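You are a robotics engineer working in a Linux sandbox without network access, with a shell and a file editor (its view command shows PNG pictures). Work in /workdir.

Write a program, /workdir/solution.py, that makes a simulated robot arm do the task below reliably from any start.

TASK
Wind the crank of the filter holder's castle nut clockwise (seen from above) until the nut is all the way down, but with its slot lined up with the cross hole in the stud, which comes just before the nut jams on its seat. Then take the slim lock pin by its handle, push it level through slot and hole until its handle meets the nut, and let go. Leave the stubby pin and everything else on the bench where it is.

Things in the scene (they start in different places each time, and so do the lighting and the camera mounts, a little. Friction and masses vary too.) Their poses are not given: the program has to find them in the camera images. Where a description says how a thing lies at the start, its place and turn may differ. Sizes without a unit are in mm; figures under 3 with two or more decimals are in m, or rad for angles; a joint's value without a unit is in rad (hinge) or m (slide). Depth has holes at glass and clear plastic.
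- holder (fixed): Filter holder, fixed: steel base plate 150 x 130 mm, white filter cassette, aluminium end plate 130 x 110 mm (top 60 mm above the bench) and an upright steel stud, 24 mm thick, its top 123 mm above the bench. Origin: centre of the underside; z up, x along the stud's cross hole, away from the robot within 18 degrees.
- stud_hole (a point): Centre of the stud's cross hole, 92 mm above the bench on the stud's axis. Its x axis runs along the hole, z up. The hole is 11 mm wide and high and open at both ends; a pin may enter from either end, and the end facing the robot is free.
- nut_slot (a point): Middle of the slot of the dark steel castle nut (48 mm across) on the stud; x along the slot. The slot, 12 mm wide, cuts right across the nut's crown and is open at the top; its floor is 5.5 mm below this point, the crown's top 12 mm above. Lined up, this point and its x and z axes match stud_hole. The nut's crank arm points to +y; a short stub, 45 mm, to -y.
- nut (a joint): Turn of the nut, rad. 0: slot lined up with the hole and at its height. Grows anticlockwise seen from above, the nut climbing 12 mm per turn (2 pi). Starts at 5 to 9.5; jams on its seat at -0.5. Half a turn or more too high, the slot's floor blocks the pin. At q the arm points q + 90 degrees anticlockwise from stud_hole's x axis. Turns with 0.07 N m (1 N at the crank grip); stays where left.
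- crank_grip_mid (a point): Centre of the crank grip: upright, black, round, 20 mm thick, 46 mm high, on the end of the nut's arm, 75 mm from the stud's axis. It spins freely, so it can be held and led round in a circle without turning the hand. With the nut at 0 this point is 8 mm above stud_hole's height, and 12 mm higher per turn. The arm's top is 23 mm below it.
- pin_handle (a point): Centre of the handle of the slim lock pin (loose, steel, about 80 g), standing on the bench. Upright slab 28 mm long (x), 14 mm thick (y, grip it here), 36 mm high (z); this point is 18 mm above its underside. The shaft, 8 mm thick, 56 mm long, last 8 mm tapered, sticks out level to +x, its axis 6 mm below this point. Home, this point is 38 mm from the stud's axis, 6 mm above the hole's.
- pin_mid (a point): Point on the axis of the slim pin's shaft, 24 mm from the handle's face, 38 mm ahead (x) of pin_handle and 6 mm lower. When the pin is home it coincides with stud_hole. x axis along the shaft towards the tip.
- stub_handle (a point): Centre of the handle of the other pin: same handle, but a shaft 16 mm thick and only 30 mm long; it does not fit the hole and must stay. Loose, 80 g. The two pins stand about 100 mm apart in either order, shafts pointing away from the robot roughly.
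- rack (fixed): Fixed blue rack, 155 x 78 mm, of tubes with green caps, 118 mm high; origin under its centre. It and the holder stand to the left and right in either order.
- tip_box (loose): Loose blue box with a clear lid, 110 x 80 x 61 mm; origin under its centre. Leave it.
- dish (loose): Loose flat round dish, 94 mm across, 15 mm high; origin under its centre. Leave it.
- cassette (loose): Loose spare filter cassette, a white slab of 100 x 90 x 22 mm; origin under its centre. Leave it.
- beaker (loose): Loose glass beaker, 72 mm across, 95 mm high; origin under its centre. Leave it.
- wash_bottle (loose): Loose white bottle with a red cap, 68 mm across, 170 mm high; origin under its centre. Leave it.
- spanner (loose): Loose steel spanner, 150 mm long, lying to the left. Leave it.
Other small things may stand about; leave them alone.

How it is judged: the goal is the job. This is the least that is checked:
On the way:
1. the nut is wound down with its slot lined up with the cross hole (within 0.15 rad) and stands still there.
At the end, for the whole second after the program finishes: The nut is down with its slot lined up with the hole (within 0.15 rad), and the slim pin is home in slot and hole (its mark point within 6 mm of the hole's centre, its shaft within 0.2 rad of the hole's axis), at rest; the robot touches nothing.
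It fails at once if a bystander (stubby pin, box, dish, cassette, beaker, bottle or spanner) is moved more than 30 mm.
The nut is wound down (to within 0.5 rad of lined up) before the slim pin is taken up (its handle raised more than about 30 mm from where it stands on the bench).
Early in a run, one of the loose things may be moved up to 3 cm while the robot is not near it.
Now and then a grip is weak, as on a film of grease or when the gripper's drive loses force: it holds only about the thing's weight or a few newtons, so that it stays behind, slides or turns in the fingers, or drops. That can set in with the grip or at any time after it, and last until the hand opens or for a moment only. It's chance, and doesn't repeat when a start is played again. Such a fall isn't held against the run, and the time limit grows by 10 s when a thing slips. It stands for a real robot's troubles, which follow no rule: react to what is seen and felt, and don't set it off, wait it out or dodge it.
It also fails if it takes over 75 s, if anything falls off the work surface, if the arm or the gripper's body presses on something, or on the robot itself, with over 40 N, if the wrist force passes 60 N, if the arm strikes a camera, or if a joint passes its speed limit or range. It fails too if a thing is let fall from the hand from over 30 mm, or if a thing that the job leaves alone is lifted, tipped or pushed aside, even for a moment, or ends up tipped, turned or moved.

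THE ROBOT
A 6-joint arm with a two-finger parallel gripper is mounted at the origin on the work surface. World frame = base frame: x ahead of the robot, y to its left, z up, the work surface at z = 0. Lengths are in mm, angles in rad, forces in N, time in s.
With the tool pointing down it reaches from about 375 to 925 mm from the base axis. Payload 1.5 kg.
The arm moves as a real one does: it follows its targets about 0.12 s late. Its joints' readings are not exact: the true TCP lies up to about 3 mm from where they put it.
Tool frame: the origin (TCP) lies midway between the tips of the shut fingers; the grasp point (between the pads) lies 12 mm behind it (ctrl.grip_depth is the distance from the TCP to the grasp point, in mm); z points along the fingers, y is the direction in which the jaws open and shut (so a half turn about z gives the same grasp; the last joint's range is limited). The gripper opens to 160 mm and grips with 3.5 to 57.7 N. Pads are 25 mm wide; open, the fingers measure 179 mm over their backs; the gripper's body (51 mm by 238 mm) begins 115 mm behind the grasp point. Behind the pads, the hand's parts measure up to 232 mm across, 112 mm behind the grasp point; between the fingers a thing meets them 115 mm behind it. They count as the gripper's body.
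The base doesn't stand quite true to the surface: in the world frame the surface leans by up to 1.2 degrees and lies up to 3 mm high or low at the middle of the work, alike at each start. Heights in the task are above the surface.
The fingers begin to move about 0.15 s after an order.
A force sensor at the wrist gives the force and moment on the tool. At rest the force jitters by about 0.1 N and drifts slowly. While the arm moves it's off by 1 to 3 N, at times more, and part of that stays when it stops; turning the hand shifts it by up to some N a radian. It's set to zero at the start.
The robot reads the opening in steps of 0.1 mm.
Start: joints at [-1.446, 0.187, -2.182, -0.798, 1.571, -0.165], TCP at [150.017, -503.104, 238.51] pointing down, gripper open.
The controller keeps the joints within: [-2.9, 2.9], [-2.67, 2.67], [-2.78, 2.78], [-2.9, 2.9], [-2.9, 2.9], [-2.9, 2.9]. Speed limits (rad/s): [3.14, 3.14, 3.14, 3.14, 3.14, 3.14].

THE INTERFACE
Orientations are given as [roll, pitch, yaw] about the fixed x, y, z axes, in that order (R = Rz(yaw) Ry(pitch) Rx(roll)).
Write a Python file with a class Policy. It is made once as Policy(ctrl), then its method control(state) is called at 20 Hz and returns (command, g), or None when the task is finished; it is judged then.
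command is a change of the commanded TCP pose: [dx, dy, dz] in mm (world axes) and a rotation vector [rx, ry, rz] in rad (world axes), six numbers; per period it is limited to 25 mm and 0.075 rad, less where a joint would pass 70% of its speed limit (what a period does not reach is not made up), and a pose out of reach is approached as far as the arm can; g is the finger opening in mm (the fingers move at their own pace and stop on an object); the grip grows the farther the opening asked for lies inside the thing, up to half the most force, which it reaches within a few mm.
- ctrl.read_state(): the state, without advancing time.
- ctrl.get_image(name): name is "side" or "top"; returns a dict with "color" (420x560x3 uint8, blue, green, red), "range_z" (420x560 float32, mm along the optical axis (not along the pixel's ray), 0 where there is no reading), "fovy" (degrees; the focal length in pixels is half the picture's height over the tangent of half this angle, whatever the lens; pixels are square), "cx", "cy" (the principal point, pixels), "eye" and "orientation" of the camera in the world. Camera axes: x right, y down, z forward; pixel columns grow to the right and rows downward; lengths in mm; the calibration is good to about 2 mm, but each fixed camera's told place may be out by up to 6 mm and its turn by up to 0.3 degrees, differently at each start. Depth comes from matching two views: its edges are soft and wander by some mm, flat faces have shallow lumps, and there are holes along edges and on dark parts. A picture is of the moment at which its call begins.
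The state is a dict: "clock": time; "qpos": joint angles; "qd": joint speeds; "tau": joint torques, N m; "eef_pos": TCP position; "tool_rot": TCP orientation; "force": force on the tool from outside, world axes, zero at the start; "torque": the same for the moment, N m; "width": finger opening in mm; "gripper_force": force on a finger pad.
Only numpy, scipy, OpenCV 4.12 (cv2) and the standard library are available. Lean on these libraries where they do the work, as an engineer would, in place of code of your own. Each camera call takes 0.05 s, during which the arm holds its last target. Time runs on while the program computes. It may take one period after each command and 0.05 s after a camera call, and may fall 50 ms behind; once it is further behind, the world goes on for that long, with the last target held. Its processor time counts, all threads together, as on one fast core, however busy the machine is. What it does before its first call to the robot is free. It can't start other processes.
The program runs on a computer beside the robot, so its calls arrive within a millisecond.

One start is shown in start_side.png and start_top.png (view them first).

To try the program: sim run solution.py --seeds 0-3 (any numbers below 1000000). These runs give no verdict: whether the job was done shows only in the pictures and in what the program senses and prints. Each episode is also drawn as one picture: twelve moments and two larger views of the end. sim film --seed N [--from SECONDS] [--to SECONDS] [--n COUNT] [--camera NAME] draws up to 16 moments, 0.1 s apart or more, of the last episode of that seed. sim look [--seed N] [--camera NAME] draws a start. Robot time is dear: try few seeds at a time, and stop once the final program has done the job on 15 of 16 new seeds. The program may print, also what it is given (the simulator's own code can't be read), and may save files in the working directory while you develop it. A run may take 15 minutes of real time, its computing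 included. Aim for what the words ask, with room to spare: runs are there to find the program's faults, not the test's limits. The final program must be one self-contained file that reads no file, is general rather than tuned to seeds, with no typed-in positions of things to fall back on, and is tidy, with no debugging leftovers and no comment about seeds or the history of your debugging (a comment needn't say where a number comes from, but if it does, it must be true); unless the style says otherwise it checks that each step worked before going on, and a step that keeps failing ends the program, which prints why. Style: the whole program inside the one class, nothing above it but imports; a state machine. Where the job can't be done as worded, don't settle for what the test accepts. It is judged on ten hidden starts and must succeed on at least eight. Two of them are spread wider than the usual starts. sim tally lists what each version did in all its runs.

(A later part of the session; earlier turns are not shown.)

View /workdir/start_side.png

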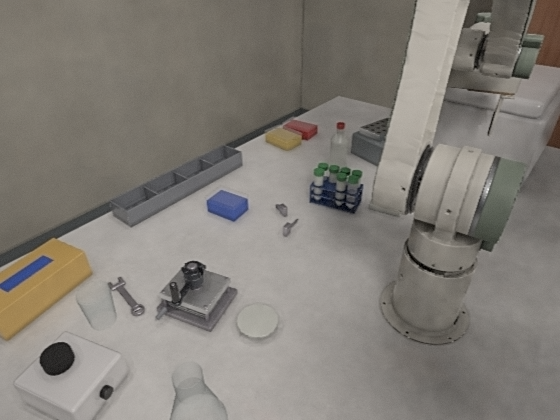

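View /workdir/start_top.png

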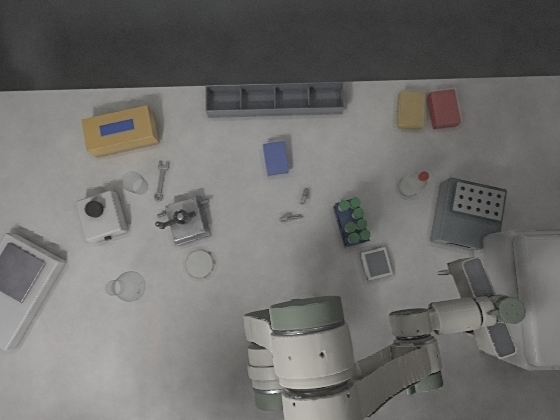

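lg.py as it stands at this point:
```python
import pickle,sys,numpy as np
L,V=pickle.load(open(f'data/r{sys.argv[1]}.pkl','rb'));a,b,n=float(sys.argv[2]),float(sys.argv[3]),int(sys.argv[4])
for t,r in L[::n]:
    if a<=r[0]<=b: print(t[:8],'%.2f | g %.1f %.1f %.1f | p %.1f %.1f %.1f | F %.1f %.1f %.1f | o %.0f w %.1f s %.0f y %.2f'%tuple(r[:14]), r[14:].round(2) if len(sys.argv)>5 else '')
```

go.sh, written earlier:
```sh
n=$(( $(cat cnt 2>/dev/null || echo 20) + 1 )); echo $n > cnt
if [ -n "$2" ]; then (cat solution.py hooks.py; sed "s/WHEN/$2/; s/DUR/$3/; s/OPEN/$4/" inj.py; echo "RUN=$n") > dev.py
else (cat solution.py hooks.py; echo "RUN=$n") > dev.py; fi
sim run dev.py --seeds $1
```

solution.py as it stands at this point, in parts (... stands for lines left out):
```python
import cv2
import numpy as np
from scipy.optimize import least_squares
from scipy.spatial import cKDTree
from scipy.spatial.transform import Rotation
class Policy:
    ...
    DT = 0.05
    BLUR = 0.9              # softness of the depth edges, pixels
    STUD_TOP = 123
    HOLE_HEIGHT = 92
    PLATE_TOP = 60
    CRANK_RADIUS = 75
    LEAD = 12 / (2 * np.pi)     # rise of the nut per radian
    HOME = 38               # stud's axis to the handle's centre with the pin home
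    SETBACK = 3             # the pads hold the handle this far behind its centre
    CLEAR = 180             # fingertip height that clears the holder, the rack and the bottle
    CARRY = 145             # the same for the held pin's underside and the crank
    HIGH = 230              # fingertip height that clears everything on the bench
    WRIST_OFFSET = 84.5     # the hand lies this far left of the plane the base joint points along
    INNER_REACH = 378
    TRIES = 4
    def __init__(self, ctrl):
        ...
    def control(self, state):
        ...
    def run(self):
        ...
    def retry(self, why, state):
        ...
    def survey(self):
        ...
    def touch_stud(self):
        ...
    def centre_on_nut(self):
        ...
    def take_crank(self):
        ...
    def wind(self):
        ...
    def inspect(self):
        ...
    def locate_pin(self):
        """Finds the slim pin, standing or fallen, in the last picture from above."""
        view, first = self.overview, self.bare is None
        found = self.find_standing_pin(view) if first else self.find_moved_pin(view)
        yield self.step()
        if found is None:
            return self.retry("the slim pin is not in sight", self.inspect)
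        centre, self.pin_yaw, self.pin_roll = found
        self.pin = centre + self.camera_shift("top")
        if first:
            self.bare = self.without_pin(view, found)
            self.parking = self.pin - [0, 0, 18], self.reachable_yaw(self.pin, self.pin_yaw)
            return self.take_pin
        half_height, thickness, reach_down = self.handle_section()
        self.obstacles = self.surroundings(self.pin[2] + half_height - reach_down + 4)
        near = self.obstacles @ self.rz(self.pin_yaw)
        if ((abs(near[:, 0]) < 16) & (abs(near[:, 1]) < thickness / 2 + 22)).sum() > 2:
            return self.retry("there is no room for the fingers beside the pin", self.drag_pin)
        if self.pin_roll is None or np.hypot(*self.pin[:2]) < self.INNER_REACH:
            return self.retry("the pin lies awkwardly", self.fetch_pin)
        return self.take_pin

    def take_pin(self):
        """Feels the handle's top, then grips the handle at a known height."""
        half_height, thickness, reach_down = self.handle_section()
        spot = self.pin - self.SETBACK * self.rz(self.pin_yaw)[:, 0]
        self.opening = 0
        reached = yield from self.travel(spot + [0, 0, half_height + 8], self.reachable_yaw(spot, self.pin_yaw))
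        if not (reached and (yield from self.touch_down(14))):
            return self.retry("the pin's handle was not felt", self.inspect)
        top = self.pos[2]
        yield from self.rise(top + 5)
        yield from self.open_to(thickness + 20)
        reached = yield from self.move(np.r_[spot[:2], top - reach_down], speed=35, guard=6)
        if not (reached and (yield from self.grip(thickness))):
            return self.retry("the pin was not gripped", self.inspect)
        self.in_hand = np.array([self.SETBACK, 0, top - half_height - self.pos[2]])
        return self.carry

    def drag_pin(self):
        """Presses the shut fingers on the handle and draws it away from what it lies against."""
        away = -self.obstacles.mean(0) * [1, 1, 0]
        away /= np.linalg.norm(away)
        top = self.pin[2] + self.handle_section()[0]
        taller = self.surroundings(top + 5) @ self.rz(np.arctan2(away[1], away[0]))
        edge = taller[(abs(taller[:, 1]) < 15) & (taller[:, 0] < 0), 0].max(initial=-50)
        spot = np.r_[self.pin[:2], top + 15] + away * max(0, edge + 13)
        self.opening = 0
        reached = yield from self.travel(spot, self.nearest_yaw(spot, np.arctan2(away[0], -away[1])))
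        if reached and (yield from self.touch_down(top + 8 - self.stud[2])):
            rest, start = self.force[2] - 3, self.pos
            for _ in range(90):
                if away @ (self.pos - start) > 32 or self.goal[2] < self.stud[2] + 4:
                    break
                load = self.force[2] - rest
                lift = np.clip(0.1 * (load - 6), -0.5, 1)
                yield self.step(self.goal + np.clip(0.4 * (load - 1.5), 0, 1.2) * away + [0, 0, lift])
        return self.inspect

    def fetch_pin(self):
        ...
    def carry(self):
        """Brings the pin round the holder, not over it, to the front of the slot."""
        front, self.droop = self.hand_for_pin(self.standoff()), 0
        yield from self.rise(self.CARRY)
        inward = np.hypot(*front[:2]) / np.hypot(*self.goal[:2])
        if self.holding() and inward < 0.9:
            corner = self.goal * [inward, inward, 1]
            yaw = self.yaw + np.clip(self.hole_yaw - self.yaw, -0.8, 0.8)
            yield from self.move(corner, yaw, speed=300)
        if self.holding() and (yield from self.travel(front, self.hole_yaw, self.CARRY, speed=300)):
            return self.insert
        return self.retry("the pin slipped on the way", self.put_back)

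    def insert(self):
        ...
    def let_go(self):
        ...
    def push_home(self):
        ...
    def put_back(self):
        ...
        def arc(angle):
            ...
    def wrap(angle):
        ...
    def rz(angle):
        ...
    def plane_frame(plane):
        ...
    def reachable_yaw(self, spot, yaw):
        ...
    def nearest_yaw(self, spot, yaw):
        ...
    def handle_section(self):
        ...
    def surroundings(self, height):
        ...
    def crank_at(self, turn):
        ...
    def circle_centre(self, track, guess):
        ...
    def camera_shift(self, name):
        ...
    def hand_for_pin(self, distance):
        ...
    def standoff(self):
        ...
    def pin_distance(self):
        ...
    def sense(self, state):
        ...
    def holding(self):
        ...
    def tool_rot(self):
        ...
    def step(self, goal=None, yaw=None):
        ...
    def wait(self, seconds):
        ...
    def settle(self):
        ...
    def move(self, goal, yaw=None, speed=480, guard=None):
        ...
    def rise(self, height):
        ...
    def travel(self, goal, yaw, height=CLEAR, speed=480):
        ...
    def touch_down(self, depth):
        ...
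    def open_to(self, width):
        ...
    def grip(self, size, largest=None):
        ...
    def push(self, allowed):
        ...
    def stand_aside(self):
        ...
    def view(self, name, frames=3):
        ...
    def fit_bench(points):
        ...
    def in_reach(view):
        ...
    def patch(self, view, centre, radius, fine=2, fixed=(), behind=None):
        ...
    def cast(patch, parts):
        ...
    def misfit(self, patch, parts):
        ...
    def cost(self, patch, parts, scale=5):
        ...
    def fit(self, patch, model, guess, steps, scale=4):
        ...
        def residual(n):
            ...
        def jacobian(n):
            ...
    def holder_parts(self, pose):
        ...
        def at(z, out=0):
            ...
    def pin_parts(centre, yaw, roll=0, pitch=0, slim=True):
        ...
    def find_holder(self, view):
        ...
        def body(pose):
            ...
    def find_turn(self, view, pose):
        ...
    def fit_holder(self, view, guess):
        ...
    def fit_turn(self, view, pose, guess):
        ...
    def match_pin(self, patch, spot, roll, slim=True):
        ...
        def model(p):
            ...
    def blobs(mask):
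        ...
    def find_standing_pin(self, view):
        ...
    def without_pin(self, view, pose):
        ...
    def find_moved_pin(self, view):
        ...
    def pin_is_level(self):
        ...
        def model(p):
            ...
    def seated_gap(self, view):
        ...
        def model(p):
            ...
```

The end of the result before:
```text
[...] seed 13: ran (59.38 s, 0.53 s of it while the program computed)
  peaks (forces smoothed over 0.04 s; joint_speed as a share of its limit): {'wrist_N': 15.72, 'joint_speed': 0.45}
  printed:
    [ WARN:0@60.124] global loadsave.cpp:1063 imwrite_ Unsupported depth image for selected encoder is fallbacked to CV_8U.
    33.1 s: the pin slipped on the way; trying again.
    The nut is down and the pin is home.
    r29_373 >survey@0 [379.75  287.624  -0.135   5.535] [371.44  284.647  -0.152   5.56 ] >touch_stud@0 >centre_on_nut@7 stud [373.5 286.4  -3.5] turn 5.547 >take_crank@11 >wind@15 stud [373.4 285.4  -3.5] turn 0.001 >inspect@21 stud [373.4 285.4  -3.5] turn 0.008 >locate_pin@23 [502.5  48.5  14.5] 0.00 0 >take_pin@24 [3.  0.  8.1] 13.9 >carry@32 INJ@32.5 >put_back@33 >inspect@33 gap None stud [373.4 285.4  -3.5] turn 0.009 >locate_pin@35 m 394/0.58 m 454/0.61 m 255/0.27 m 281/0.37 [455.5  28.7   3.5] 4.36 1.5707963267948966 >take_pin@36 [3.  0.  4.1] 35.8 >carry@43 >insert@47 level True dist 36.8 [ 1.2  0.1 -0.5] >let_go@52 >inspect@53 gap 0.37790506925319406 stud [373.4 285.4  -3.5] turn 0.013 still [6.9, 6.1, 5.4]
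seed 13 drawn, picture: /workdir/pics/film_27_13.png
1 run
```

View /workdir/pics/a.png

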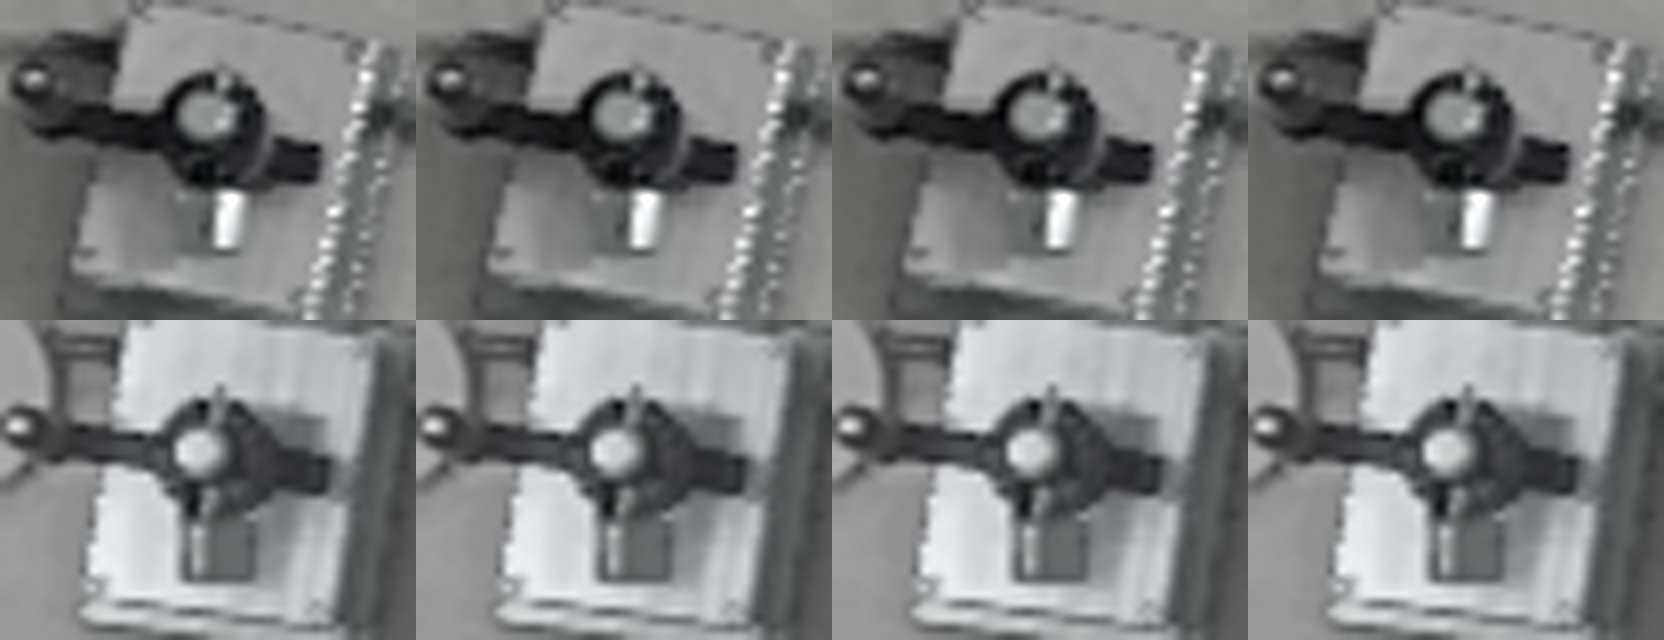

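```bash
cd /workdir; python3 lg.py 27_592 42.5 46.5 4; python3 lg.py 27_592 53.5 57.5 4; python3 lg.py 27_592 64.5 68 4
```

```text
drag_pin 42.53 | g 548.7 166.3 45.9 | p 548.6 165.7 45.9 | F -0.3 0.0 -0.6 | o 0 w 0.5 s 0 y -0.13 
drag_pin 42.73 | g 548.7 166.3 45.9 | p 548.4 165.8 45.8 | F -0.3 0.3 -0.2 | o 0 w 0.5 s 0 y -0.13 
drag_pin 42.93 | g 548.7 166.3 45.9 | p 548.3 165.9 45.5 | F -0.0 0.3 -0.3 | o 0 w 0.5 s 0 y -0.13 
drag_pin 43.13 | g 548.7 166.3 45.9 | p 548.3 165.9 45.5 | F -0.1 0.3 -0.5 | o 0 w 0.5 s 0 y -0.13 
drag_pin 43.33 | g 548.7 166.3 44.6 | p 548.3 165.9 45.4 | F -0.2 0.4 -0.4 | o 0 w 0.5 s 0 y -0.13 
drag_pin 43.53 | g 548.7 166.3 42.8 | p 548.1 166.2 43.6 | F -0.3 0.3 -0.7 | o 0 w 0.5 s 0 y -0.13 
drag_pin 43.73 | g 548.7 166.3 41.0 | p 548.3 166.4 41.9 | F -0.2 0.5 -0.1 | o 0 w 0.5 s 0 y -0.13 
drag_pin 43.93 | g 548.7 166.3 39.2 | p 548.4 166.4 40.2 | F -0.2 0.4 -0.3 | o 0 w 0.5 s 0 y -0.13 
drag_pin 44.13 | g 548.7 166.3 37.4 | p 548.6 166.6 38.6 | F -0.9 0.3 1.8 | o 0 w 0.5 s 1 y -0.13 
drag_pin 44.33 | g 548.6 165.3 37.3 | p 549.0 166.8 38.0 | F -0.7 0.7 2.1 | o 0 w 0.5 s 1 y -0.13 
drag_pin 44.53 | g 548.3 163.2 36.0 | p 549.2 166.8 37.5 | F -1.0 1.3 4.3 | o 0 w 0.5 s 2 y -0.13 
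drag_pin 44.73 | g 547.7 158.4 36.4 | p 549.4 165.9 37.3 | F -1.7 4.9 8.6 | o 0 w 0.5 s 5 y -0.13 
drag_pin 44.93 | g 547.1 153.7 38.9 | p 550.0 161.9 38.7 | F -1.2 5.2 13.4 | o 0 w 0.5 s 7 y -0.13 
drag_pin 45.13 | g 546.5 148.9 40.2 | p 550.0 154.4 41.1 | F 1.4 1.6 7.1 | o 0 w 0.5 s 4 y -0.13 
drag_pin 45.33 | g 545.9 144.1 40.6 | p 549.4 148.8 41.8 | F 2.5 0.9 7.6 | o 0 w 0.5 s 4 y -0.13 
drag_pin 45.53 | g 545.2 139.4 40.8 | p 548.8 143.3 42.0 | F 2.5 -0.1 6.4 | o 0 w 0.5 s 3 y -0.13 
drag_pin 45.73 | g 544.6 134.6 40.8 | p 547.8 138.1 41.9 | F 2.4 -0.7 5.9 | o 0 w 0.5 s 3 y -0.13 
inspect 45.93 | g 544.3 132.2 47.7 | p 544.9 133.4 40.2 | F 0.4 -0.7 3.5 | o 0 w 0.5 s 2 y -0.13 
inspect 46.13 | g 544.3 132.2 89.7 | p 540.9 132.0 50.5 | F -0.7 0.5 -1.5 | o 0 w 0.5 s 0 y -0.13 
inspect 46.33 | g 544.3 132.2 155.0 | p 540.0 131.6 99.3 | F -1.1 0.4 -2.1 | o 0 w 0.5 s 0 y -0.13 
drag_pin 53.62 | g 552.1 148.6 38.6 | p 552.3 150.5 39.8 | F -5.1 0.7 9.1 | o 0 w 0.5 s 5 y 0.04 
drag_pin 53.82 | g 552.3 143.9 39.2 | p 553.7 149.4 40.2 | F -7.9 2.3 16.2 | o 0 w 0.5 s 8 y 0.04 
drag_pin 54.02 | g 552.5 139.1 40.6 | p 554.3 145.0 41.0 | F -5.2 2.0 13.7 | o 0 w 0.5 s 7 y 0.04 
drag_pin 54.22 | g 552.7 135.9 39.7 | p 554.7 138.4 41.5 | F -3.2 0.2 10.0 | o 0 w 0.5 s 5 y 0.04 
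drag_pin 54.42 | g 552.8 132.9 38.7 | p 555.4 134.7 41.4 | F -3.1 -0.8 10.6 | o 0 w 0.5 s 5 y 0.04 
drag_pin 54.62 | g 553.0 128.4 38.1 | p 556.0 130.5 40.7 | F -2.5 -1.5 10.0 | o 0 w 0.5 s 5 y 0.04 
drag_pin 54.82 | g 553.0 128.0 36.3 | p 556.2 126.2 39.7 | F -1.1 -2.7 8.2 | o 0 w 0.5 s 4 y 0.04 
drag_pin 55.02 | g 553.2 123.8 35.7 | p 557.0 124.1 38.8 | F -1.9 -4.4 11.3 | o 0 w 0.5 s 6 y 0.04 
drag_pin 55.22 | g 553.2 123.0 34.0 | p 556.6 120.5 37.4 | F 0.4 -3.2 6.0 | o 0 w 0.5 s 3 y 0.04 
drag_pin 55.42 | g 553.2 122.7 32.2 | p 555.9 121.6 35.1 | F 0.9 1.7 0.4 | o 0 w 0.5 s 0 y 0.04 
drag_pin 55.62 | g 553.2 122.7 30.2 | p 552.6 122.3 30.9 | F -0.8 0.7 -0.5 | o 0 w 0.5 s 0 y 0.04 
drag_pin 55.82 | g 553.2 122.7 28.2 | p 552.5 122.1 28.9 | F -0.4 0.8 -0.4 | o 0 w 0.5 s 0 y 0.04 
drag_pin 56.02 | g 553.2 122.7 26.2 | p 552.3 121.8 26.8 | F -0.2 0.2 -0.2 | o 0 w 0.5 s 0 y 0.04 
drag_pin 56.22 | g 553.2 122.7 24.2 | p 552.0 121.9 24.7 | F -0.4 0.5 -0.4 | o 0 w 0.5 s 0 y 0.04 
drag_pin 56.42 | g 553.2 122.7 22.2 | p 552.4 122.1 22.9 | F -0.4 0.5 -0.5 | o 0 w 0.5 s 0 y 0.04 
drag_pin 56.62 | g 553.2 122.7 20.2 | p 552.4 122.2 20.9 | F -0.6 0.3 -0.4 | o 0 w 0.5 s 0 y 0.04 
drag_pin 56.82 | g 553.2 122.7 18.2 | p 552.5 122.2 19.0 | F -0.7 0.4 -0.3 | o 0 w 0.5 s 0 y 0.04 
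drag_pin 57.02 | g 553.3 121.5 16.7 | p 552.8 122.3 17.7 | F -7.6 -0.7 13.1 | o 0 w 0.5 s 7 y 0.04 
drag_pin 57.22 | g 553.5 116.7 18.6 | p 553.3 122.3 17.7 | F -10.5 1.1 18.1 | o 0 w 0.5 s 9 y 0.04 
inspect 57.42 | g 553.5 116.6 25.8 | p 553.9 117.9 17.8 | F -0.5 1.4 1.9 | o 0 w 0.5 s 1 y 0.04 
drag_pin 64.51 | g 555.0 136.2 19.4 | p 554.2 135.8 20.1 | F -0.5 0.4 -0.4 | o 0 w 0.5 s 0 y 0.14 
drag_pin 64.71 | g 555.0 136.2 17.6 | p 554.3 135.8 18.3 | F -0.5 0.3 -0.1 | o 0 w 0.5 s 0 y 0.14 
drag_pin 64.91 | g 555.1 135.2 17.5 | p 554.6 135.8 17.7 | F -8.1 -0.4 13.1 | o 0 w 0.5 s 7 y 0.14 
drag_pin 65.11 | g 555.3 133.9 16.0 | p 555.2 135.6 17.7 | F -6.7 2.0 11.8 | o 0 w 0.5 s 6 y 0.14 
drag_pin 65.31 | g 556.0 129.2 18.0 | p 555.7 135.5 17.6 | F -15.7 3.5 25.5 | o 0 w 0.5 s 13 y 0.14 
drag_pin 65.51 | g 556.2 128.0 16.4 | p 557.3 129.5 17.8 | F -2.4 2.2 5.2 | o 0 w 0.5 s 3 y 0.14 
drag_pin 65.71 | g 556.5 125.6 16.1 | p 557.4 129.0 17.7 | F -11.6 2.0 23.2 | o 0 w 0.5 s 12 y 0.14 
drag_pin 65.91 | g 557.0 122.1 17.9 | p 557.5 128.2 17.8 | F -1.0 8.9 5.6 | o 0 w 0.5 s 3 y 0.14 
drag_pin 66.11 | g 557.0 122.1 15.9 | p 557.7 122.7 17.8 | F -2.6 3.1 7.9 | o 0 w 0.5 s 4 y 0.14 
drag_pin 66.31 | g 557.7 117.5 18.2 | p 557.8 122.6 17.7 | F -13.5 3.7 26.7 | o 0 w 0.5 s 13 y 0.14 
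drag_pin 66.51 | g 557.8 116.3 17.4 | p 557.8 116.5 17.8 | F -0.6 0.2 2.4 | o 0 w 0.5 s 1 y 0.14 
drag_pin 66.71 | g 558.1 114.7 16.4 | p 557.9 116.4 17.7 | F -10.2 1.4 20.2 | o 0 w 0.5 s 10 y 0.14 
drag_pin 66.91 | g 558.8 109.9 19.1 | p 557.9 116.3 17.7 | F -7.4 5.5 15.0 | o 0 w 0.5 s 8 y 0.14 
drag_pin 67.11 | g 558.8 109.9 17.1 | p 558.0 110.2 17.8 | F -2.1 2.9 3.8 | o 0 w 0.5 s 2 y 0.14 
drag_pin 67.31 | g 559.3 106.4 18.2 | p 558.1 110.2 17.7 | F -15.3 2.3 27.0 | o 0 w 0.5 s 14 y 0.14 
drag_pin 67.51 | g 559.6 104.0 18.7 | p 558.5 105.2 17.8 | F -0.6 1.7 1.8 | o 0 w 0.5 s 1 y 0.14 
inspect 67.71 | g 559.6 104.0 45.5 | p 556.8 102.6 18.6 | F -0.7 0.6 -2.1 | o 0 w 0.5 s 0 y 0.14 
inspect 67.91 | g 559.6 104.0 115.1 | p 555.8 102.4 52.8 | F -0.7 0.1 -2.0 | o 0 w 0.5 s 0 y 0.14
```

```bash
cd /workdir; python3 - <<'E'
s=open('solution.py').read()
def rep(a,b):
    global s
    assert s.count(a)==1,a
    s=s.replace(a,b)
def span(a,b,new):
    global s
    i=s.index(a);j=s.index(b,i);s=s[:i]+new+s[j:]
rep("> 32 or","> 45 or")
rep('''                lift = np.clip(0.1 * (load - 6), -0.5, 1)
                yield self.step(self.goal + np.clip(0.4 * (load - 1.5), 0, 1.2) * away + [0, 0, lift])
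''','''                if load > 1:
                    yield self.step(self.goal + 1.4 * away + [0, 0, 0.025 * (load - 6)])
                else:
                    yield self.step(self.goal - [0, 0, 0.45])
''')
span('        if first:\n','        if self.pin_roll is None or','''        half_height, thickness, reach_down = self.handle_section()
        self.jaws_open = thickness + 20
        if first:
            self.bare = self.without_pin(view, found)
            self.parking = self.pin - [0, 0, 18], self.reachable_yaw(self.pin, self.pin_yaw)
            return self.take_pin
        self.obstacles = self.surroundings(self.pin[2] + half_height - reach_down + 4)
        ahead, aside, _ = abs(self.obstacles @ self.rz(self.pin_yaw)).T
        room = np.sort(np.r_[aside[ahead < 16], 99, 99, 99])[2]
        self.jaws_open = min(self.jaws_open, 2 * (room - 10))
        if self.jaws_open < thickness + 10:
            return self.retry("there is no room for the fingers beside the pin", self.drag_pin)
''')
rep("self.open_to(thickness + 20)","self.open_to(self.jaws_open)")
rep('''        half_height, thickness, reach_down = self.handle_section()
        self.opening, self.droop = thickness + 20, 0''','''        half_height, _, reach_down = self.handle_section()
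        self.opening, self.droop = self.jaws_open, 0''')
rep('''        if self.holding() and (yield from self.travel(front, self.hole_yaw, self.CARRY, speed=300)):
''','''        reached = self.holding() and (yield from self.travel(front, self.hole_yaw, self.CARRY, speed=300))
        if reached and self.holding():
''')
open('solution.py','w').write(s)
E
sh go.sh 9 "s.tag=='carry' and s.pos[2]>130 and s.pos[1]>50" 0.3 20; sh go.sh 14 "s.tag=='carry' and s.pos[2]>130 and np.linalg.norm((s.pos-s.hand_for_pin(106))[:2])<25" 0.3 20; cat solution.py
```

```text
seed 9: stopped at 75.00 s: out of time (75.0 s, 0.8 s of it while the program computed)
  peaks (forces smoothed over 0.04 s; joint_speed as a share of its limit): {'wrist_N': 47.73, 'joint_speed': 0.43}
  printed:
    36.6 s: the pin slipped on the way; trying again.
    38.8 s: there is no room for the fingers beside the pin; trying again.
    55.4 s: the pin was not gripped; trying again.
    63.3 s: the pin was not gripped; trying again.
    71.2 s: the pin was not gripped; trying again.
    r30_592 >survey@0 [599.411 248.62    0.182   8.173] [592.509 253.59    0.173   8.172] >touch_stud@0 >centre_on_nut@7 stud [591.7 250.4   3. ] turn 8.172 >take_crank@10 >wind@14 stud [592.1 248.5   3. ] turn -0.011 >inspect@23 stud [592.1 248.5   3. ] turn -0.012 >locate_pin@25 [ 571.8 -128.2   21. ] 0.95 0 >take_pin@26 [3. 0. 8.] 13.9 >carry@34 INJ@35.2 >put_back@37 >inspect@37 gap None stud [592.1 248.5   3. ] turn -0.001 >locate_pin@38 m 376/0.40 m 409/0.43 m 438/1.21 m 421/1.17 [546.5 165.1  18.2] -2.95 None >drag_pin@39 >inspect@47 gap None stud [592.1 248.5   3. ] turn -0.011 >locate_pin@50 m 285/0.18 m 328/0.28 m 423/0.97 m 418/0.91 [549.3 150.8  21. ] 0.21 0 >take_pin@50 [3. 0. 8.] 34.0 >inspect@55 gap None stud [592.1 248.5   3. ] turn -0.022 >locate_pin@58 m 317/0.21 m 359/0.29 m 448/1.02 m 434/1.04 [549.9 150.8  21. ] 0.22 0 >take_pin@58 [3. 0. 8.] 34.0 >inspect@63 gap None stud [592.1 248.5   3. ] turn -0.022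 >locate_pin@66 m 322/0.23 m 375/0.34 m 443/0.94 m 420/0.99 [550.7 150.5  21. ] 0.22 0 >take_pin@66 [3. 0. 8.] 34.0 >inspect@71 gap None stud [592.1 248.5   3. ] turn -0.016 >locate_pin@74 m 300/0.22 m 350/0.31 m 436/0.98 m 409/1.00 [550.4 150.8  21. ] 0.20 0 >take_pin@74
seed 9 drawn, picture: /workdir/pics/film_28_9.png
1 run
seed 14: ran (63.84 s, 0.34 s of it while the program computed)
  peaks (forces smoothed over 0.04 s; joint_speed as a share of its limit): {'wrist_N': 18.47, 'joint_speed': 0.54}
  printed:
    [ WARN:0@65.974] global loadsave.cpp:1063 imwrite_ Unsupported depth image for selected encoder is fallbacked to CV_8U.
    38.4 s: the pin slipped on the way; trying again.
    The nut is down and the pin is home.
    r31_591 >survey@0 [588.298 163.674   0.219   7.937] [593.379 157.454   0.217   7.917] >touch_stud@0 >centre_on_nut@7 stud [591.1 160.6  -1.4] turn 7.927 >take_crank@10 >wind@14 stud [591.4 159.1  -1.4] turn -0.012 >inspect@23 stud [591.4 159.1  -1.4] turn -0.022 >locate_pin@25 [616.2  44.2  16.6] 3.47 0 >take_pin@25 [3. 0. 8.] 13.9 >carry@34 INJ@37.3 >put_back@38 >inspect@38 gap None stud [591.4 159.1  -1.4] turn -0.013 >locate_pin@40 m 430/0.61 m 484/0.64 m 300/0.38 m 279/0.28 [460.6 165.6   5.6] 2.51 -1.5707963267948966 >take_pin@41 [3.  0.  4.1] 35.8 >carry@49 >insert@52 level True dist 37.8 [ 0.2 -0.  -0.8] >let_go@57 >inspect@58 gap -2.0983858912878834 stud [591.4 159.1  -1.4] turn -0.023 still [10.2, 7.8, 8.2]
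seed 14 drawn, picture: /workdir/pics/film_29_14.png
1 run
import cv2
import numpy as np
from scipy.optimize import least_squares
from scipy.spatial import cKDTree
from scipy.spatial.transform import Rotation


class Policy:
    """Winds the castle nut down until its slot meets the cross hole, then fits the lock pin.

    The cameras give rough poses, by fitting ray-cast shapes to their depth pictures; touch
    gives the fine ones. Each state is a generator that yields one command a period and
    returns the next state. Positions are in the bench frame (z = 0 on the surface), in mm.
    """

    DT = 0.05
    BLUR = 0.9              # softness of the depth edges, pixels
    STUD_TOP = 123
    HOLE_HEIGHT = 92
    PLATE_TOP = 60
    CRANK_RADIUS = 75
    LEAD = 12 / (2 * np.pi)     # rise of the nut per radian
    HOME = 38               # stud's axis to the handle's centre with the pin home
    SETBACK = 3             # the pads hold the handle this far behind its centre
    CLEAR = 180             # fingertip height that clears the holder, the rack and the bottle
    CARRY = 145             # the same for the held pin's underside and the crank
    HIGH = 230              # fingertip height that clears everything on the bench
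    WRIST_OFFSET = 84.5     # the hand lies this far left of the plane the base joint points along
    INNER_REACH = 378
    TRIES = 4

    def __init__(self, ctrl):
        cv2.setNumThreads(1)
        self.ctrl = ctrl
        self.planes = {}
        self.bench, self.origin = np.eye(3), np.zeros(3)
        self.faults = {}
        self.bare = None        # the view from above with the slim pin painted out
        self.felt_home = False
        self.machine = self.run()

    def control(self, state):
        self.sense(state)
        return next(self.machine, None)

    def run(self):
        state = self.survey
        while state is not None:
            state = yield from state()

    def retry(self, why, state):
        """Goes on to a state that mends a fault, or gives up if the fault keeps coming back."""
        self.faults[why] = self.faults.get(why, 0) + 1
        if self.faults[why] >= self.TRIES:
            print(f"Giving up: {why}.")
            return None
        print(f"{self.now:.1f} s: {why}; trying again.")
        return state

    # ------------------------------------------------------------------ states: the nut

    def survey(self):
        """Finds the bench, the holder and the nut's turn."""
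        views = {name: self.view(name) for name in ("top", "side")}
        self.bench, self.origin = self.plane_frame(np.mean(list(self.planes.values()), 0))
        self.sense(self.ctrl.read_state())
        self.goal, self.sent_pos, self.sent_rot = self.pos, self.pos, self.rot
        self.yaw = np.arctan2(self.rot[1, 0], self.rot[0, 0])
        self.trim, self.tilt, self.opening = np.zeros(3), np.eye(3), self.width
        yield self.step()
        guess = self.find_holder(views["top"])
        if guess is None:
            return self.retry("the holder is not in sight", self.survey)
        self.holder = {name: self.fit_holder(view, guess) for name, view in views.items()}
        if (self.patch(views["side"], np.r_[guess[:2], self.PLATE_TOP], 80)["hidden"] > 0.45
                or not np.allclose(self.holder["top"], self.holder["side"], 0, [30, 30, 0.12, 0.2])):
            del self.holder["side"]
        x, y, self.hole_yaw, self.turn = np.mean([*self.holder.values()], 0)
        self.stud = np.array([x, y, 0.0])
        self.along, self.across = self.rz(self.hole_yaw).T[:2]
        return self.touch_stud

    def touch_stud(self):
        """Feels the stud's top, which ties the arm's heights to the holder's."""
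        top = max(self.STUD_TOP, 104 + self.LEAD * self.turn)
        self.opening = 0
        yield from self.travel(self.stud + [0, 0, top + 14], self.hole_yaw - np.pi / 2, self.HIGH)
        if not (yield from self.touch_down(28)):
            return self.retry("the stud's top was not felt", self.touch_stud)
        self.stud[2] = self.pos[2] - top
        yield from self.rise(self.pos[2] + 6)
        return self.centre_on_nut

    def centre_on_nut(self):
        """Lets the jaws centre the hand on the nut, along the hole."""
        yield from self.open_to(74)
        reached = yield from self.move(self.stud + [0, 0, 91 + self.LEAD * self.turn], speed=50, guard=8)
        held = reached and (yield from self.grip(48))
        if held:
            self.stud += self.along * (self.along @ (self.pos - self.stud))
        yield from self.open_to(66)
        yield from self.rise(self.CLEAR)
        return self.take_crank if held else self.retry("the nut was not felt", self.centre_on_nut)

    def take_crank(self):
        """Grips the crank with the hand turned as it will be for pushing the pin in."""
        self.opening = 44
        reached = yield from self.travel(self.crank_at(self.turn), self.hole_yaw)
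        if reached and (yield from self.grip(20)):
            return self.wind
        return self.retry("the crank was not gripped", self.inspect)

    def wind(self):
        """Leads the crank down its helix, giving way to all force but that along the path."""
        rest, give = self.force, self.goal - self.crank_at(self.turn)
        turn, rate, track = self.turn, 0.0, []
        centre, target, still = self.stud.copy(), 0.0, 0
        while still < 8:
            left = target - turn
            wanted = np.sign(left) * min(1.15, np.sqrt(1.2 * abs(left)), abs(left) / self.DT)
            rate = np.clip(wanted, rate - 0.1, rate + 0.1)
            turn += rate * self.DT
            track.append(self.pos)
            centre = self.circle_centre(track[-80:], centre)
            x, y, _ = self.pos - centre
            self.turn += self.wrap(np.arctan2(y, x) - self.hole_yaw - np.pi / 2 - self.turn)
            push = self.force - rest
            if self.width < 15 or np.linalg.norm(push) > 25:
                return self.retry("the crank slipped or stuck", self.inspect)
            tangent = self.rz(self.hole_yaw + self.turn)[:, 0]
            give += 0.025 * (push - tangent * (tangent @ push))
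            still = still + 1 if abs(left) < 1e-3 else 0
            if still == 6 and abs(self.turn) > 0.015 and abs(target) < 0.1:
                target -= self.turn
            yield self.step(self.crank_at(turn) + give)
        self.stud += self.across * (self.across @ (centre - self.stud))
        return self.inspect

    def inspect(self):
        """Opens the hand, looks at the nut and the hole, and chooses what is left to do."""
        if self.width > self.opening + 2:
            yield from self.open_to(self.width + 20)
        yield from self.stand_aside()
        view = self.overview = self.view("top", 4)
        holder = self.holder["top"]
        arm_yaw = holder[2] + self.fit_turn(view, holder, self.find_turn(view, holder))
        for pose in self.holder.values():
            pose[3] = arm_yaw - pose[2]
        self.turn = arm_yaw - self.hole_yaw
        if abs(self.turn) > 0.08:
            return self.retry("the slot is not lined up", self.take_crank)
        self.gap = self.seated_gap(view) if self.bare else None
        if self.gap is None:
            self.felt_home = False
            return self.locate_pin
        if self.gap > 5.5 or not self.felt_home:
            return self.retry("the pin is short of home", self.push_home)
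        print("The nut is down and the pin is home.")
        return None

    # ------------------------------------------------------------------ states: the pin

    def locate_pin(self):
        """Finds the slim pin, standing or fallen, in the last picture from above."""
        view, first = self.overview, self.bare is None
        found = self.find_standing_pin(view) if first else self.find_moved_pin(view)
        yield self.step()
        if found is None:
            return self.retry("the slim pin is not in sight", self.inspect)
        centre, self.pin_yaw, self.pin_roll = found
        self.pin = centre + self.camera_shift("top")
        half_height, thickness, reach_down = self.handle_section()
        self.jaws_open = thickness + 20
        if first:
            self.bare = self.without_pin(view, found)
            self.parking = self.pin - [0, 0, 18], self.reachable_yaw(self.pin, self.pin_yaw)
            return self.take_pin
        self.obstacles = self.surroundings(self.pin[2] + half_height - reach_down + 4)
        ahead, aside, _ = abs(self.obstacles @ self.rz(self.pin_yaw)).T
        room = np.sort(np.r_[aside[ahead < 16], 99, 99, 99])[2]
        self.jaws_open = min(self.jaws_open, 2 * (room - 10))
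        if self.jaws_open < thickness + 10:
            return self.retry("there is no room for the fingers beside the pin", self.drag_pin)
        if self.pin_roll is None or np.hypot(*self.pin[:2]) < self.INNER_REACH:
            return self.retry("the pin lies awkwardly", self.fetch_pin)
        return self.take_pin

    def take_pin(self):
        """Feels the handle's top, then grips the handle at a known height."""
        half_height, thickness, reach_down = self.handle_section()
        spot = self.pin - self.SETBACK * self.rz(self.pin_yaw)[:, 0]
        self.opening = 0
        reached = yield from self.travel(spot + [0, 0, half_height + 8], self.reachable_yaw(spot, self.pin_yaw))
        if not (reached and (yield from self.touch_down(14))):
            return self.retry("the pin's handle was not felt", self.inspect)
        top = self.pos[2]
        yield from self.rise(top + 5)
        yield from self.open_to(self.jaws_open)
        reached = yield from self.move(np.r_[spot[:2], top - reach_down], speed=35, guard=6)
        if not (reached and (yield from self.grip(thickness))):
            return self.retry("the pin was not gripped", self.inspect)
        self.in_hand = np.array([self.SETBACK, 0, top - half_height - self.pos[2]])
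        return self.carry

    def drag_pin(self):
        """Presses the shut fingers on the handle and draws it away from what it lies against."""
        away = -self.obstacles.mean(0) * [1, 1, 0]
        away /= np.linalg.norm(away)
        top = self.pin[2] + self.handle_section()[0]
        taller = self.surroundings(top + 5) @ self.rz(np.arctan2(away[1], away[0]))
        edge = taller[(abs(taller[:, 1]) < 15) & (taller[:, 0] < 0), 0].max(initial=-50)
        spot = np.r_[self.pin[:2], top + 15] + away * max(0, edge + 13)
        self.opening = 0
        reached = yield from self.travel(spot, self.nearest_yaw(spot, np.arctan2(away[0], -away[1])))
        if reached and (yield from self.touch_down(top + 8 - self.stud[2])):
            rest, start = self.force[2] - 3, self.pos
            for _ in range(90):
                if away @ (self.pos - start) > 45 or self.goal[2] < self.stud[2] + 4:
                    break
                load = self.force[2] - rest
                if load > 1:
                    yield self.step(self.goal + 1.4 * away + [0, 0, 0.025 * (load - 6)])
                else:
                    yield self.step(self.goal - [0, 0, 0.45])
        return self.inspect

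    def fetch_pin(self):
        """Picks up a pin that lies askew or close to the base, to lay it on the open bench."""
        half_height, _, reach_down = self.handle_section()
        self.opening, self.droop = self.jaws_open, 0
        top = self.pin + [0, 0, half_height]
        if (yield from self.travel(top + [0, 0, 15], self.nearest_yaw(top, self.pin_yaw))):
            yield from self.settle()
            yield from self.move(np.r_[top[:2], max(top[2] - reach_down, self.stud[2] + 5)], speed=30, guard=6)
            if (yield from self.grip(14, 46)):
                return self.put_back
        return self.retry("the pin was not gripped", self.inspect)

    def carry(self):
        """Brings the pin round the holder, not over it, to the front of the slot."""
        front, self.droop = self.hand_for_pin(self.standoff()), 0
        yield from self.rise(self.CARRY)
        inward = np.hypot(*front[:2]) / np.hypot(*self.goal[:2])
< truncated lines 264-522 >
...= 0.08 * (error - self.along * (self.along @ error))
            pace = np.interp(self.pin_distance(), [44, 56, 72, 80], [0.5, 1.8, 1.8, 0.9])
            yield self.step(self.goal + self.along * pace * np.clip(1 - against / 7, -0.5, 1) + 0.04 * sideways)

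    def stand_aside(self):
        """Swings the arm out of the top camera's way."""
        bearing = np.arctan2(self.stud[1], self.stud[0])
        bearing = bearing + 0.7 if bearing > 0 else max(bearing - 0.55, -1.3)
        yield from self.rise(self.CLEAR + 10)
        spot = self.rz(bearing) @ [450, 0, self.HIGH]
        yield from self.move(spot, np.clip(self.yaw, bearing - 2.5, bearing + 2.3))
        yield from self.wait(0.1)

    # ------------------------------------------------------------------ depth pictures

    def view(self, name, frames=3):
        """An averaged depth picture, placed over the bench plane as this camera sees it."""
        shots = [self.ctrl.get_image(name) for _ in range(frames)]
        stack = np.array([shot["range_z"] for shot in shots])
        depth = (stack.sum(0) / np.maximum((stack > 0).sum(0), 1)).astype(np.float32)
        shot = shots[0]
        focal = depth.shape[0] / 2 / np.tan(np.radians(shot["fovy"]) / 2)
        lens = np.array([[focal, 0, shot["cx"]], [0, focal, shot["cy"]], [0, 0, 1]])
        to_ray = Rotation.from_euler("xyz", shot["orientation"]).as_matrix() @ np.linalg.inv(lens)
        v, u = np.indices(depth.shape)
        pixels = np.dstack([u * depth, v * depth, depth])
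        if name not in self.planes:
            self.planes[name] = self.fit_bench(pixels[::2, ::2].reshape(-1, 3) @ to_ray.T + shot["eye"])
        axes, origin = self.plane_frame(self.planes[name])
        eye, to_ray = axes.T @ (shot["eye"] - origin), axes.T @ to_ray
        return dict(depth=depth, eye=eye, to_ray=to_ray, points=pixels @ to_ray.T + eye)

    @staticmethod
    def fit_bench(points):
        points = points[(abs(points - [550, 0, 0]) < [280, 480, 30]).all(1)]
        A, keep = np.c_[points[:, :2], np.ones(len(points))], np.ones(len(points), bool)
        for band in (12, 6, 4, 4, 4):
            plane = np.linalg.lstsq(A[keep], points[keep, 2], rcond=None)[0]
            keep = abs(A @ plane - points[:, 2]) < band
        return plane

    @staticmethod
    def in_reach(view):
        """Mask of the pixels that show something on the bench in front of the arm and within its reach."""
        x, y, z = np.moveaxis(view["points"], 2, 0)
        return (view["depth"] > 0) & (z > -5) & (x > 200) & (np.hypot(x, y) > 270) & (np.hypot(x, y) < 880)

    def patch(self, view, centre, radius, fine=2, fixed=(), behind=None):
        """The square of a view round a point, with `fine` x `fine` rays to a pixel.

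        Its backdrop is the bench, with the `fixed` parts and what the view `behind` shows.
        Pixels taken up by something well in front of the point are left out.
        """
        c = np.linalg.solve(view["to_ray"], centre - view["eye"])
        half = int(radius / np.linalg.norm(view["to_ray"][:, 0]) / c[2]) + 2
        u0, v0 = np.clip(c[:2] / c[2] - half, 0, np.array(view["depth"].shape[::-1]) - 2 * half).astype(int)
        window = np.s_[v0:v0 + 2 * half, u0:u0 + 2 * half]
        v, u = (np.indices((2 * half * fine,) * 2) + 0.5) / fine - 0.5
        rays = (view["to_ray"] @ [u.ravel() + u0, v.ravel() + v0, np.ones(u.size)]).astype(np.float32)
        backdrop = np.float32(-view["eye"][2]) / rays[2]
        if behind is not None:
            seen = cv2.resize(behind["depth"][window], u.shape, interpolation=cv2.INTER_NEAREST).ravel()
            backdrop = np.where(seen > 0, seen, backdrop)
        depth = view["depth"][window]
        hidden = cv2.dilate(np.uint8((depth > 0) & (depth < c[2] - 150)), np.ones((7, 7))) > 0
        patch = dict(eye=view["eye"], rays=rays, fine=fine, window=window, hidden=hidden.mean(),
                     depth=np.where(hidden, 0, depth), backdrop=backdrop)
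        patch["backdrop"] = self.cast(patch, fixed)
        return patch

    @staticmethod
    def cast(patch, parts):
        """Depth along each ray to boxes and cylinders, given as (is_round, centre, axes, half sizes)."""
        depth = patch["backdrop"]
        for is_round, centre, axes, half in parts:
            o = np.float32(axes.T @ (patch["eye"] - centre))[:, None]
            d = np.float32(axes.T) @ patch["rays"] + np.float32(1e-9)
            h = np.float32(half)[:, None]
            a, b = (-h - o) / d, (h - o) / d
            near, far = np.minimum(a, b), np.maximum(a, b)
            if is_round:
                dd = d[0] ** 2 + d[1] ** 2
                middle = -(o[0] * d[0] + o[1] * d[1]) / dd
                chord = np.sqrt(np.maximum(h[0] ** 2 * dd - (o[0] * d[1] - o[1] * d[0]) ** 2, 0)) / dd
                near[:2], far[:2] = middle - chord, middle + chord
            near = near.max(0)
            depth = np.where(near < far.min(0), np.minimum(depth, near), depth)
        return depth

    def misfit(self, patch, parts):
        """The depth the camera would give for these parts, less the depth it gave."""
        seen, fine = patch["depth"], patch["fine"]
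        depth = cv2.GaussianBlur(self.cast(patch, parts).reshape(len(seen) * fine, -1), (0, 0), self.BLUR * fine)
        return np.where(seen > 0, cv2.resize(depth, seen.shape, interpolation=cv2.INTER_AREA) - seen, 0).ravel()

    def cost(self, patch, parts, scale=5):
        return np.log1p((self.misfit(patch, parts) / scale) ** 2).sum()

    def fit(self, patch, model, guess, steps, scale=4):
        """The parameters near `guess` whose parts best match the patch."""
        def residual(n):
            return self.misfit(patch, model(guess + n * steps))

        def jacobian(n):
            return np.transpose([(residual(n + e) - residual(n - e)) / 2 for e in np.eye(len(n))])
        best = least_squares(residual, np.zeros(len(steps)), jacobian, loss="soft_l1", f_scale=scale,
                             x_scale=5.0, max_nfev=10, ftol=1e-4)
        return guess + best.x * steps

    # ------------------------------------------------------------------ finding things

    def holder_parts(self, pose):
        """Base, cassette, end plate, stud, nut, arm and crank grip for (x, y, yaw, turn)."""
        x, y, yaw, turn = pose
        axes, arm, lift = self.rz(yaw), self.rz(yaw + turn + np.pi / 2), self.LEAD * turn

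        def at(z, out=0):
            return np.array([x, y, z]) + out * arm[:, 0]
        return [(False, at(8), axes, (75, 65, 8)), (False, at(31), axes, (56, 46, 15)),
                (False, at(53), axes, (65, 55, 7)), (True, at(91), axes, (12, 12, 32)),
                (True, at(83 + lift), axes, (24, 24, 20)), (False, at(72 + lift, 20), arm, (65, 8, 5)),
                (True, at(100 + lift, self.CRANK_RADIUS), axes, (10, 10, 23))]

    @staticmethod
    def pin_parts(centre, yaw, roll=0, pitch=0, slim=True):
        """Handle and shaft of either pin."""
        axes = Rotation.from_euler("xyz", [roll, pitch, yaw]).as_matrix()
        radius, length = (4, 54) if slim else (8, 28)
        return [(False, centre, axes, (14, 7, 18)),
                (True, centre + axes @ [14 + length / 2, 0, -6], axes[:, [1, 2, 0]], (radius, radius, length / 2))]

    def find_holder(self, view):
        """Rough (x, y, yaw, turn) of the holder: a post ringed by a plate at the end plate's height."""
        points = view["points"][self.in_reach(view)]
        plate = cKDTree(points[abs(points[:, 2] - self.PLATE_TOP) < 5, :2])
        posts = points[abs(points[:, 2] - 115) < 15, :2][::2]
        ring = (plate.query_ball_point(posts, 60, return_length=True)
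                - 2 * plate.query_ball_point(posts, 20, return_length=True))
        if ring.max(initial=0) < 250:
            return None
        x, y = posts[ring.argmax()]
        patch = self.patch(view, np.array([x, y, self.PLATE_TOP]), 110, 1)

        def body(pose):
            return self.holder_parts([*pose, 7])[:5]
        guess = min(([x, y, yaw] for yaw in np.arange(-0.6, 0.61, 0.15)), key=lambda p: self.cost(patch, body(p)))
        pose = self.fit(patch, body, guess, [2, 2, 0.04])
        return np.r_[pose, self.find_turn(view, pose)]

    def find_turn(self, view, pose):
        """Rough turn of the nut, from the crank's direction and its height."""
        patch = self.patch(view, np.r_[pose[:2], self.PLATE_TOP], 110, 1)
        return min(np.arange(-0.6, 12, 0.15), key=lambda turn: self.cost(patch, self.holder_parts([*pose[:3], turn])))

    def fit_holder(self, view, guess):
        patch = self.patch(view, np.r_[guess[:2], self.PLATE_TOP], 105)
        return self.fit(patch, self.holder_parts, guess, [1, 1, 0.015, 0.015])

    def fit_turn(self, view, pose, guess):
        patch = self.patch(view, np.r_[pose[:2], self.PLATE_TOP], 105)
        return self.fit(patch, lambda p: self.holder_parts([*pose[:3], *p]), [guess], [0.015])[0]

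    def match_pin(self, patch, spot, roll, slim=True):
        """Fits a pin whose handle is near `spot`: (cost, relative error, centre, yaw, roll)."""
        def model(p):
            return self.pin_parts(np.r_[p[:2], spot[2]], p[2], roll, slim=slim)
        guess = min(([*spot[:2], yaw] for yaw in np.arange(0, 2 * np.pi, 0.2)),
                    key=lambda p: self.cost(patch, model(p)))
        p = self.fit(patch, model, guess, [1, 1, 0.03])
        misfit = self.misfit(patch, model(p))
        shape = self.misfit(patch, []) - misfit
        near = cv2.dilate(np.uint8(shape > 1.5).reshape(patch["depth"].shape), np.ones((3, 3))).ravel() > 0
        error = np.linalg.norm(misfit[near]) / np.linalg.norm(shape) if near.sum() > 40 else np.inf
        return self.cost(patch, model(p)), error, np.r_[p[:2], spot[2]], p[2], roll

    @staticmethod
    def blobs(mask):
        """Masks of the connected pieces of `mask` that are about a pin's size."""
        _, labels, stats, _ = cv2.connectedComponentsWithStats(np.uint8(mask))
        areas = stats[:, cv2.CC_STAT_AREA]
        return [labels == label for label in np.flatnonzero((areas > 12) & (areas < 260))]

    def find_standing_pin(self, view):
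        """(centre of the handle, yaw, roll) of the slim pin where it stands on the bench."""
        z, valid = view["points"][..., 2], view["depth"] > 0
        clear = cv2.morphologyEx(np.uint8(~valid), cv2.MORPH_OPEN, np.ones((5, 5)))
        beside_tall = cv2.dilate(clear | (valid & (z > 48)), np.ones((5, 5))) > 0
        matches = []
        for blob in self.blobs(self.in_reach(view) & (z > 21) & ~beside_tall):
            spot = np.r_[view["points"][blob].mean(0)[:2], 18]
            patch = self.patch(view, spot, 75, fixed=self.holder_parts(self.holder["top"]))
            slim = self.match_pin(patch, spot, 0)
            if slim[1] < 0.5 and slim[0] < self.match_pin(patch, spot, 0, slim=False)[0] - 20:
                matches.append(slim)
        return min(matches, key=lambda match: match[1])[2:] if matches else None

    def without_pin(self, view, pose):
        """A copy of a view with the standing pin painted out."""
        patch = self.patch(view, pose[0], 85)
        rise = self.misfit(patch, []).reshape(patch["depth"].shape)
        shape = rise - self.misfit(patch, self.pin_parts(*pose)).reshape(rise.shape)
        covered = cv2.dilate(np.uint8(shape > 1), np.ones((3, 3))) > 0
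        depth, points = view["depth"].copy(), view["points"].copy()
        depth[patch["window"]] += covered * rise
        points[patch["window"]][covered, 2] = 0
        return dict(view, depth=depth, points=points)

    def find_moved_pin(self, view):
        """(centre of the handle, yaw, roll) of the pin, the largest new thing since it was first seen.

        The roll is None if the pin does not rest on a flat side of its handle.
        """
        before, points = self.bare["depth"], view["points"]
        nearer = np.where((view["depth"] > 0) & (before > 0), before - view["depth"], 0)
        nearer = cv2.GaussianBlur(nearer, (0, 0), 0.7)
        arm = cv2.dilate(np.uint8((nearer > 6) & (points[..., 2] > 130)), np.ones((9, 9))) > 0
        blobs = [blob for blob in self.blobs((nearer > 4.5) & ~arm & self.in_reach(view)) if nearer[blob].sum() > 300]
        if not blobs:
            return None
        blob = max(blobs, key=lambda blob: nearer[blob].sum())
        bulk = cv2.GaussianBlur(np.minimum(nearer, 15) * blob, (0, 0), 2)
        x, y, top = points[bulk > 0.85 * bulk.max()].mean(0)
        floor = self.PLATE_TOP if top > self.PLATE_TOP + 8 else 0
        patch = self.patch(view, np.array([x, y, top]), 75, behind=self.bare)
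        rests = ((0, 18), (np.pi, 18), (np.pi / 2, 7), (-np.pi / 2, 7))
        best = min((self.match_pin(patch, [x, y, floor + height], roll) for roll, height in rests),
                   key=lambda match: match[0])
        if best[1] < 0.38:
            return best[2:]
        axis = np.linalg.eigh(np.cov(points[blob][:, :2].T))[1][:, 1]
        return np.array([x, y, max(top - 12, 7)]), np.arctan2(axis[1], axis[0]), None

    def pin_is_level(self):
        """Whether the side camera finds no clear sign of the pin having slid or turned in the fingers."""
        if "side" not in self.holder:
            return True
        view, axes = self.view("side", 2), self.rz(self.yaw)
        tcp = self.pos - self.camera_shift("side")
        fingers = [(False, tcp + axes @ [0, side * (self.width / 2 + 5), 60], axes, (12.5, 5, 60)) for side in (-1, 1)]
        patch = self.patch(view, tcp + axes @ [20, 0, 0], 70, fixed=fingers + self.holder_parts(self.holder["side"]))

        def model(p):
            return self.pin_parts(tcp + axes @ (self.in_hand + [0, 0, p[0]]), self.yaw, self.pin_roll, p[1])
        guess = min(([0, pitch] for pitch in np.arange(-0.6, 2.5, 0.1)), key=lambda p: self.cost(patch, model(p), 10))
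        up, droop = self.fit(patch, model, guess, [1, 0.03], 10)
        evidence = self.cost(patch, model([0, 0]), 10) - self.cost(patch, model([up, droop]), 10)
        if evidence < 25 or (abs(droop) < 0.2 and abs(up - 65 * droop) < 8):
            return True
        self.droop = droop
        return False

    def seated_gap(self, view):
        """How far short of home the pin sits in the hole, or None if it is not there."""
        holder = self.holder["top"]
        axes = self.rz(holder[2])
        hole = np.r_[holder[:2], self.HOLE_HEIGHT]
        patch = self.patch(view, hole - 55 * axes[:, 0], 45, fixed=self.holder_parts(holder))

        def model(p):
            centre = hole + axes @ [-self.HOME - p[0], -6 * np.sin(p[1]), 6 * np.cos(p[1])]
            return self.pin_parts(centre, holder[2], p[1])
        guess = min(([gap, roll] for gap in range(0, 36, 5) for roll in np.arange(0, 6, np.pi / 4)),
                    key=lambda p: self.cost(patch, model(p)))
        pose = self.fit(patch, model, guess, [1, 0.1])
        return pose[0] if self.cost(patch, model(pose)) < self.cost(patch, []) - 40 else None
```

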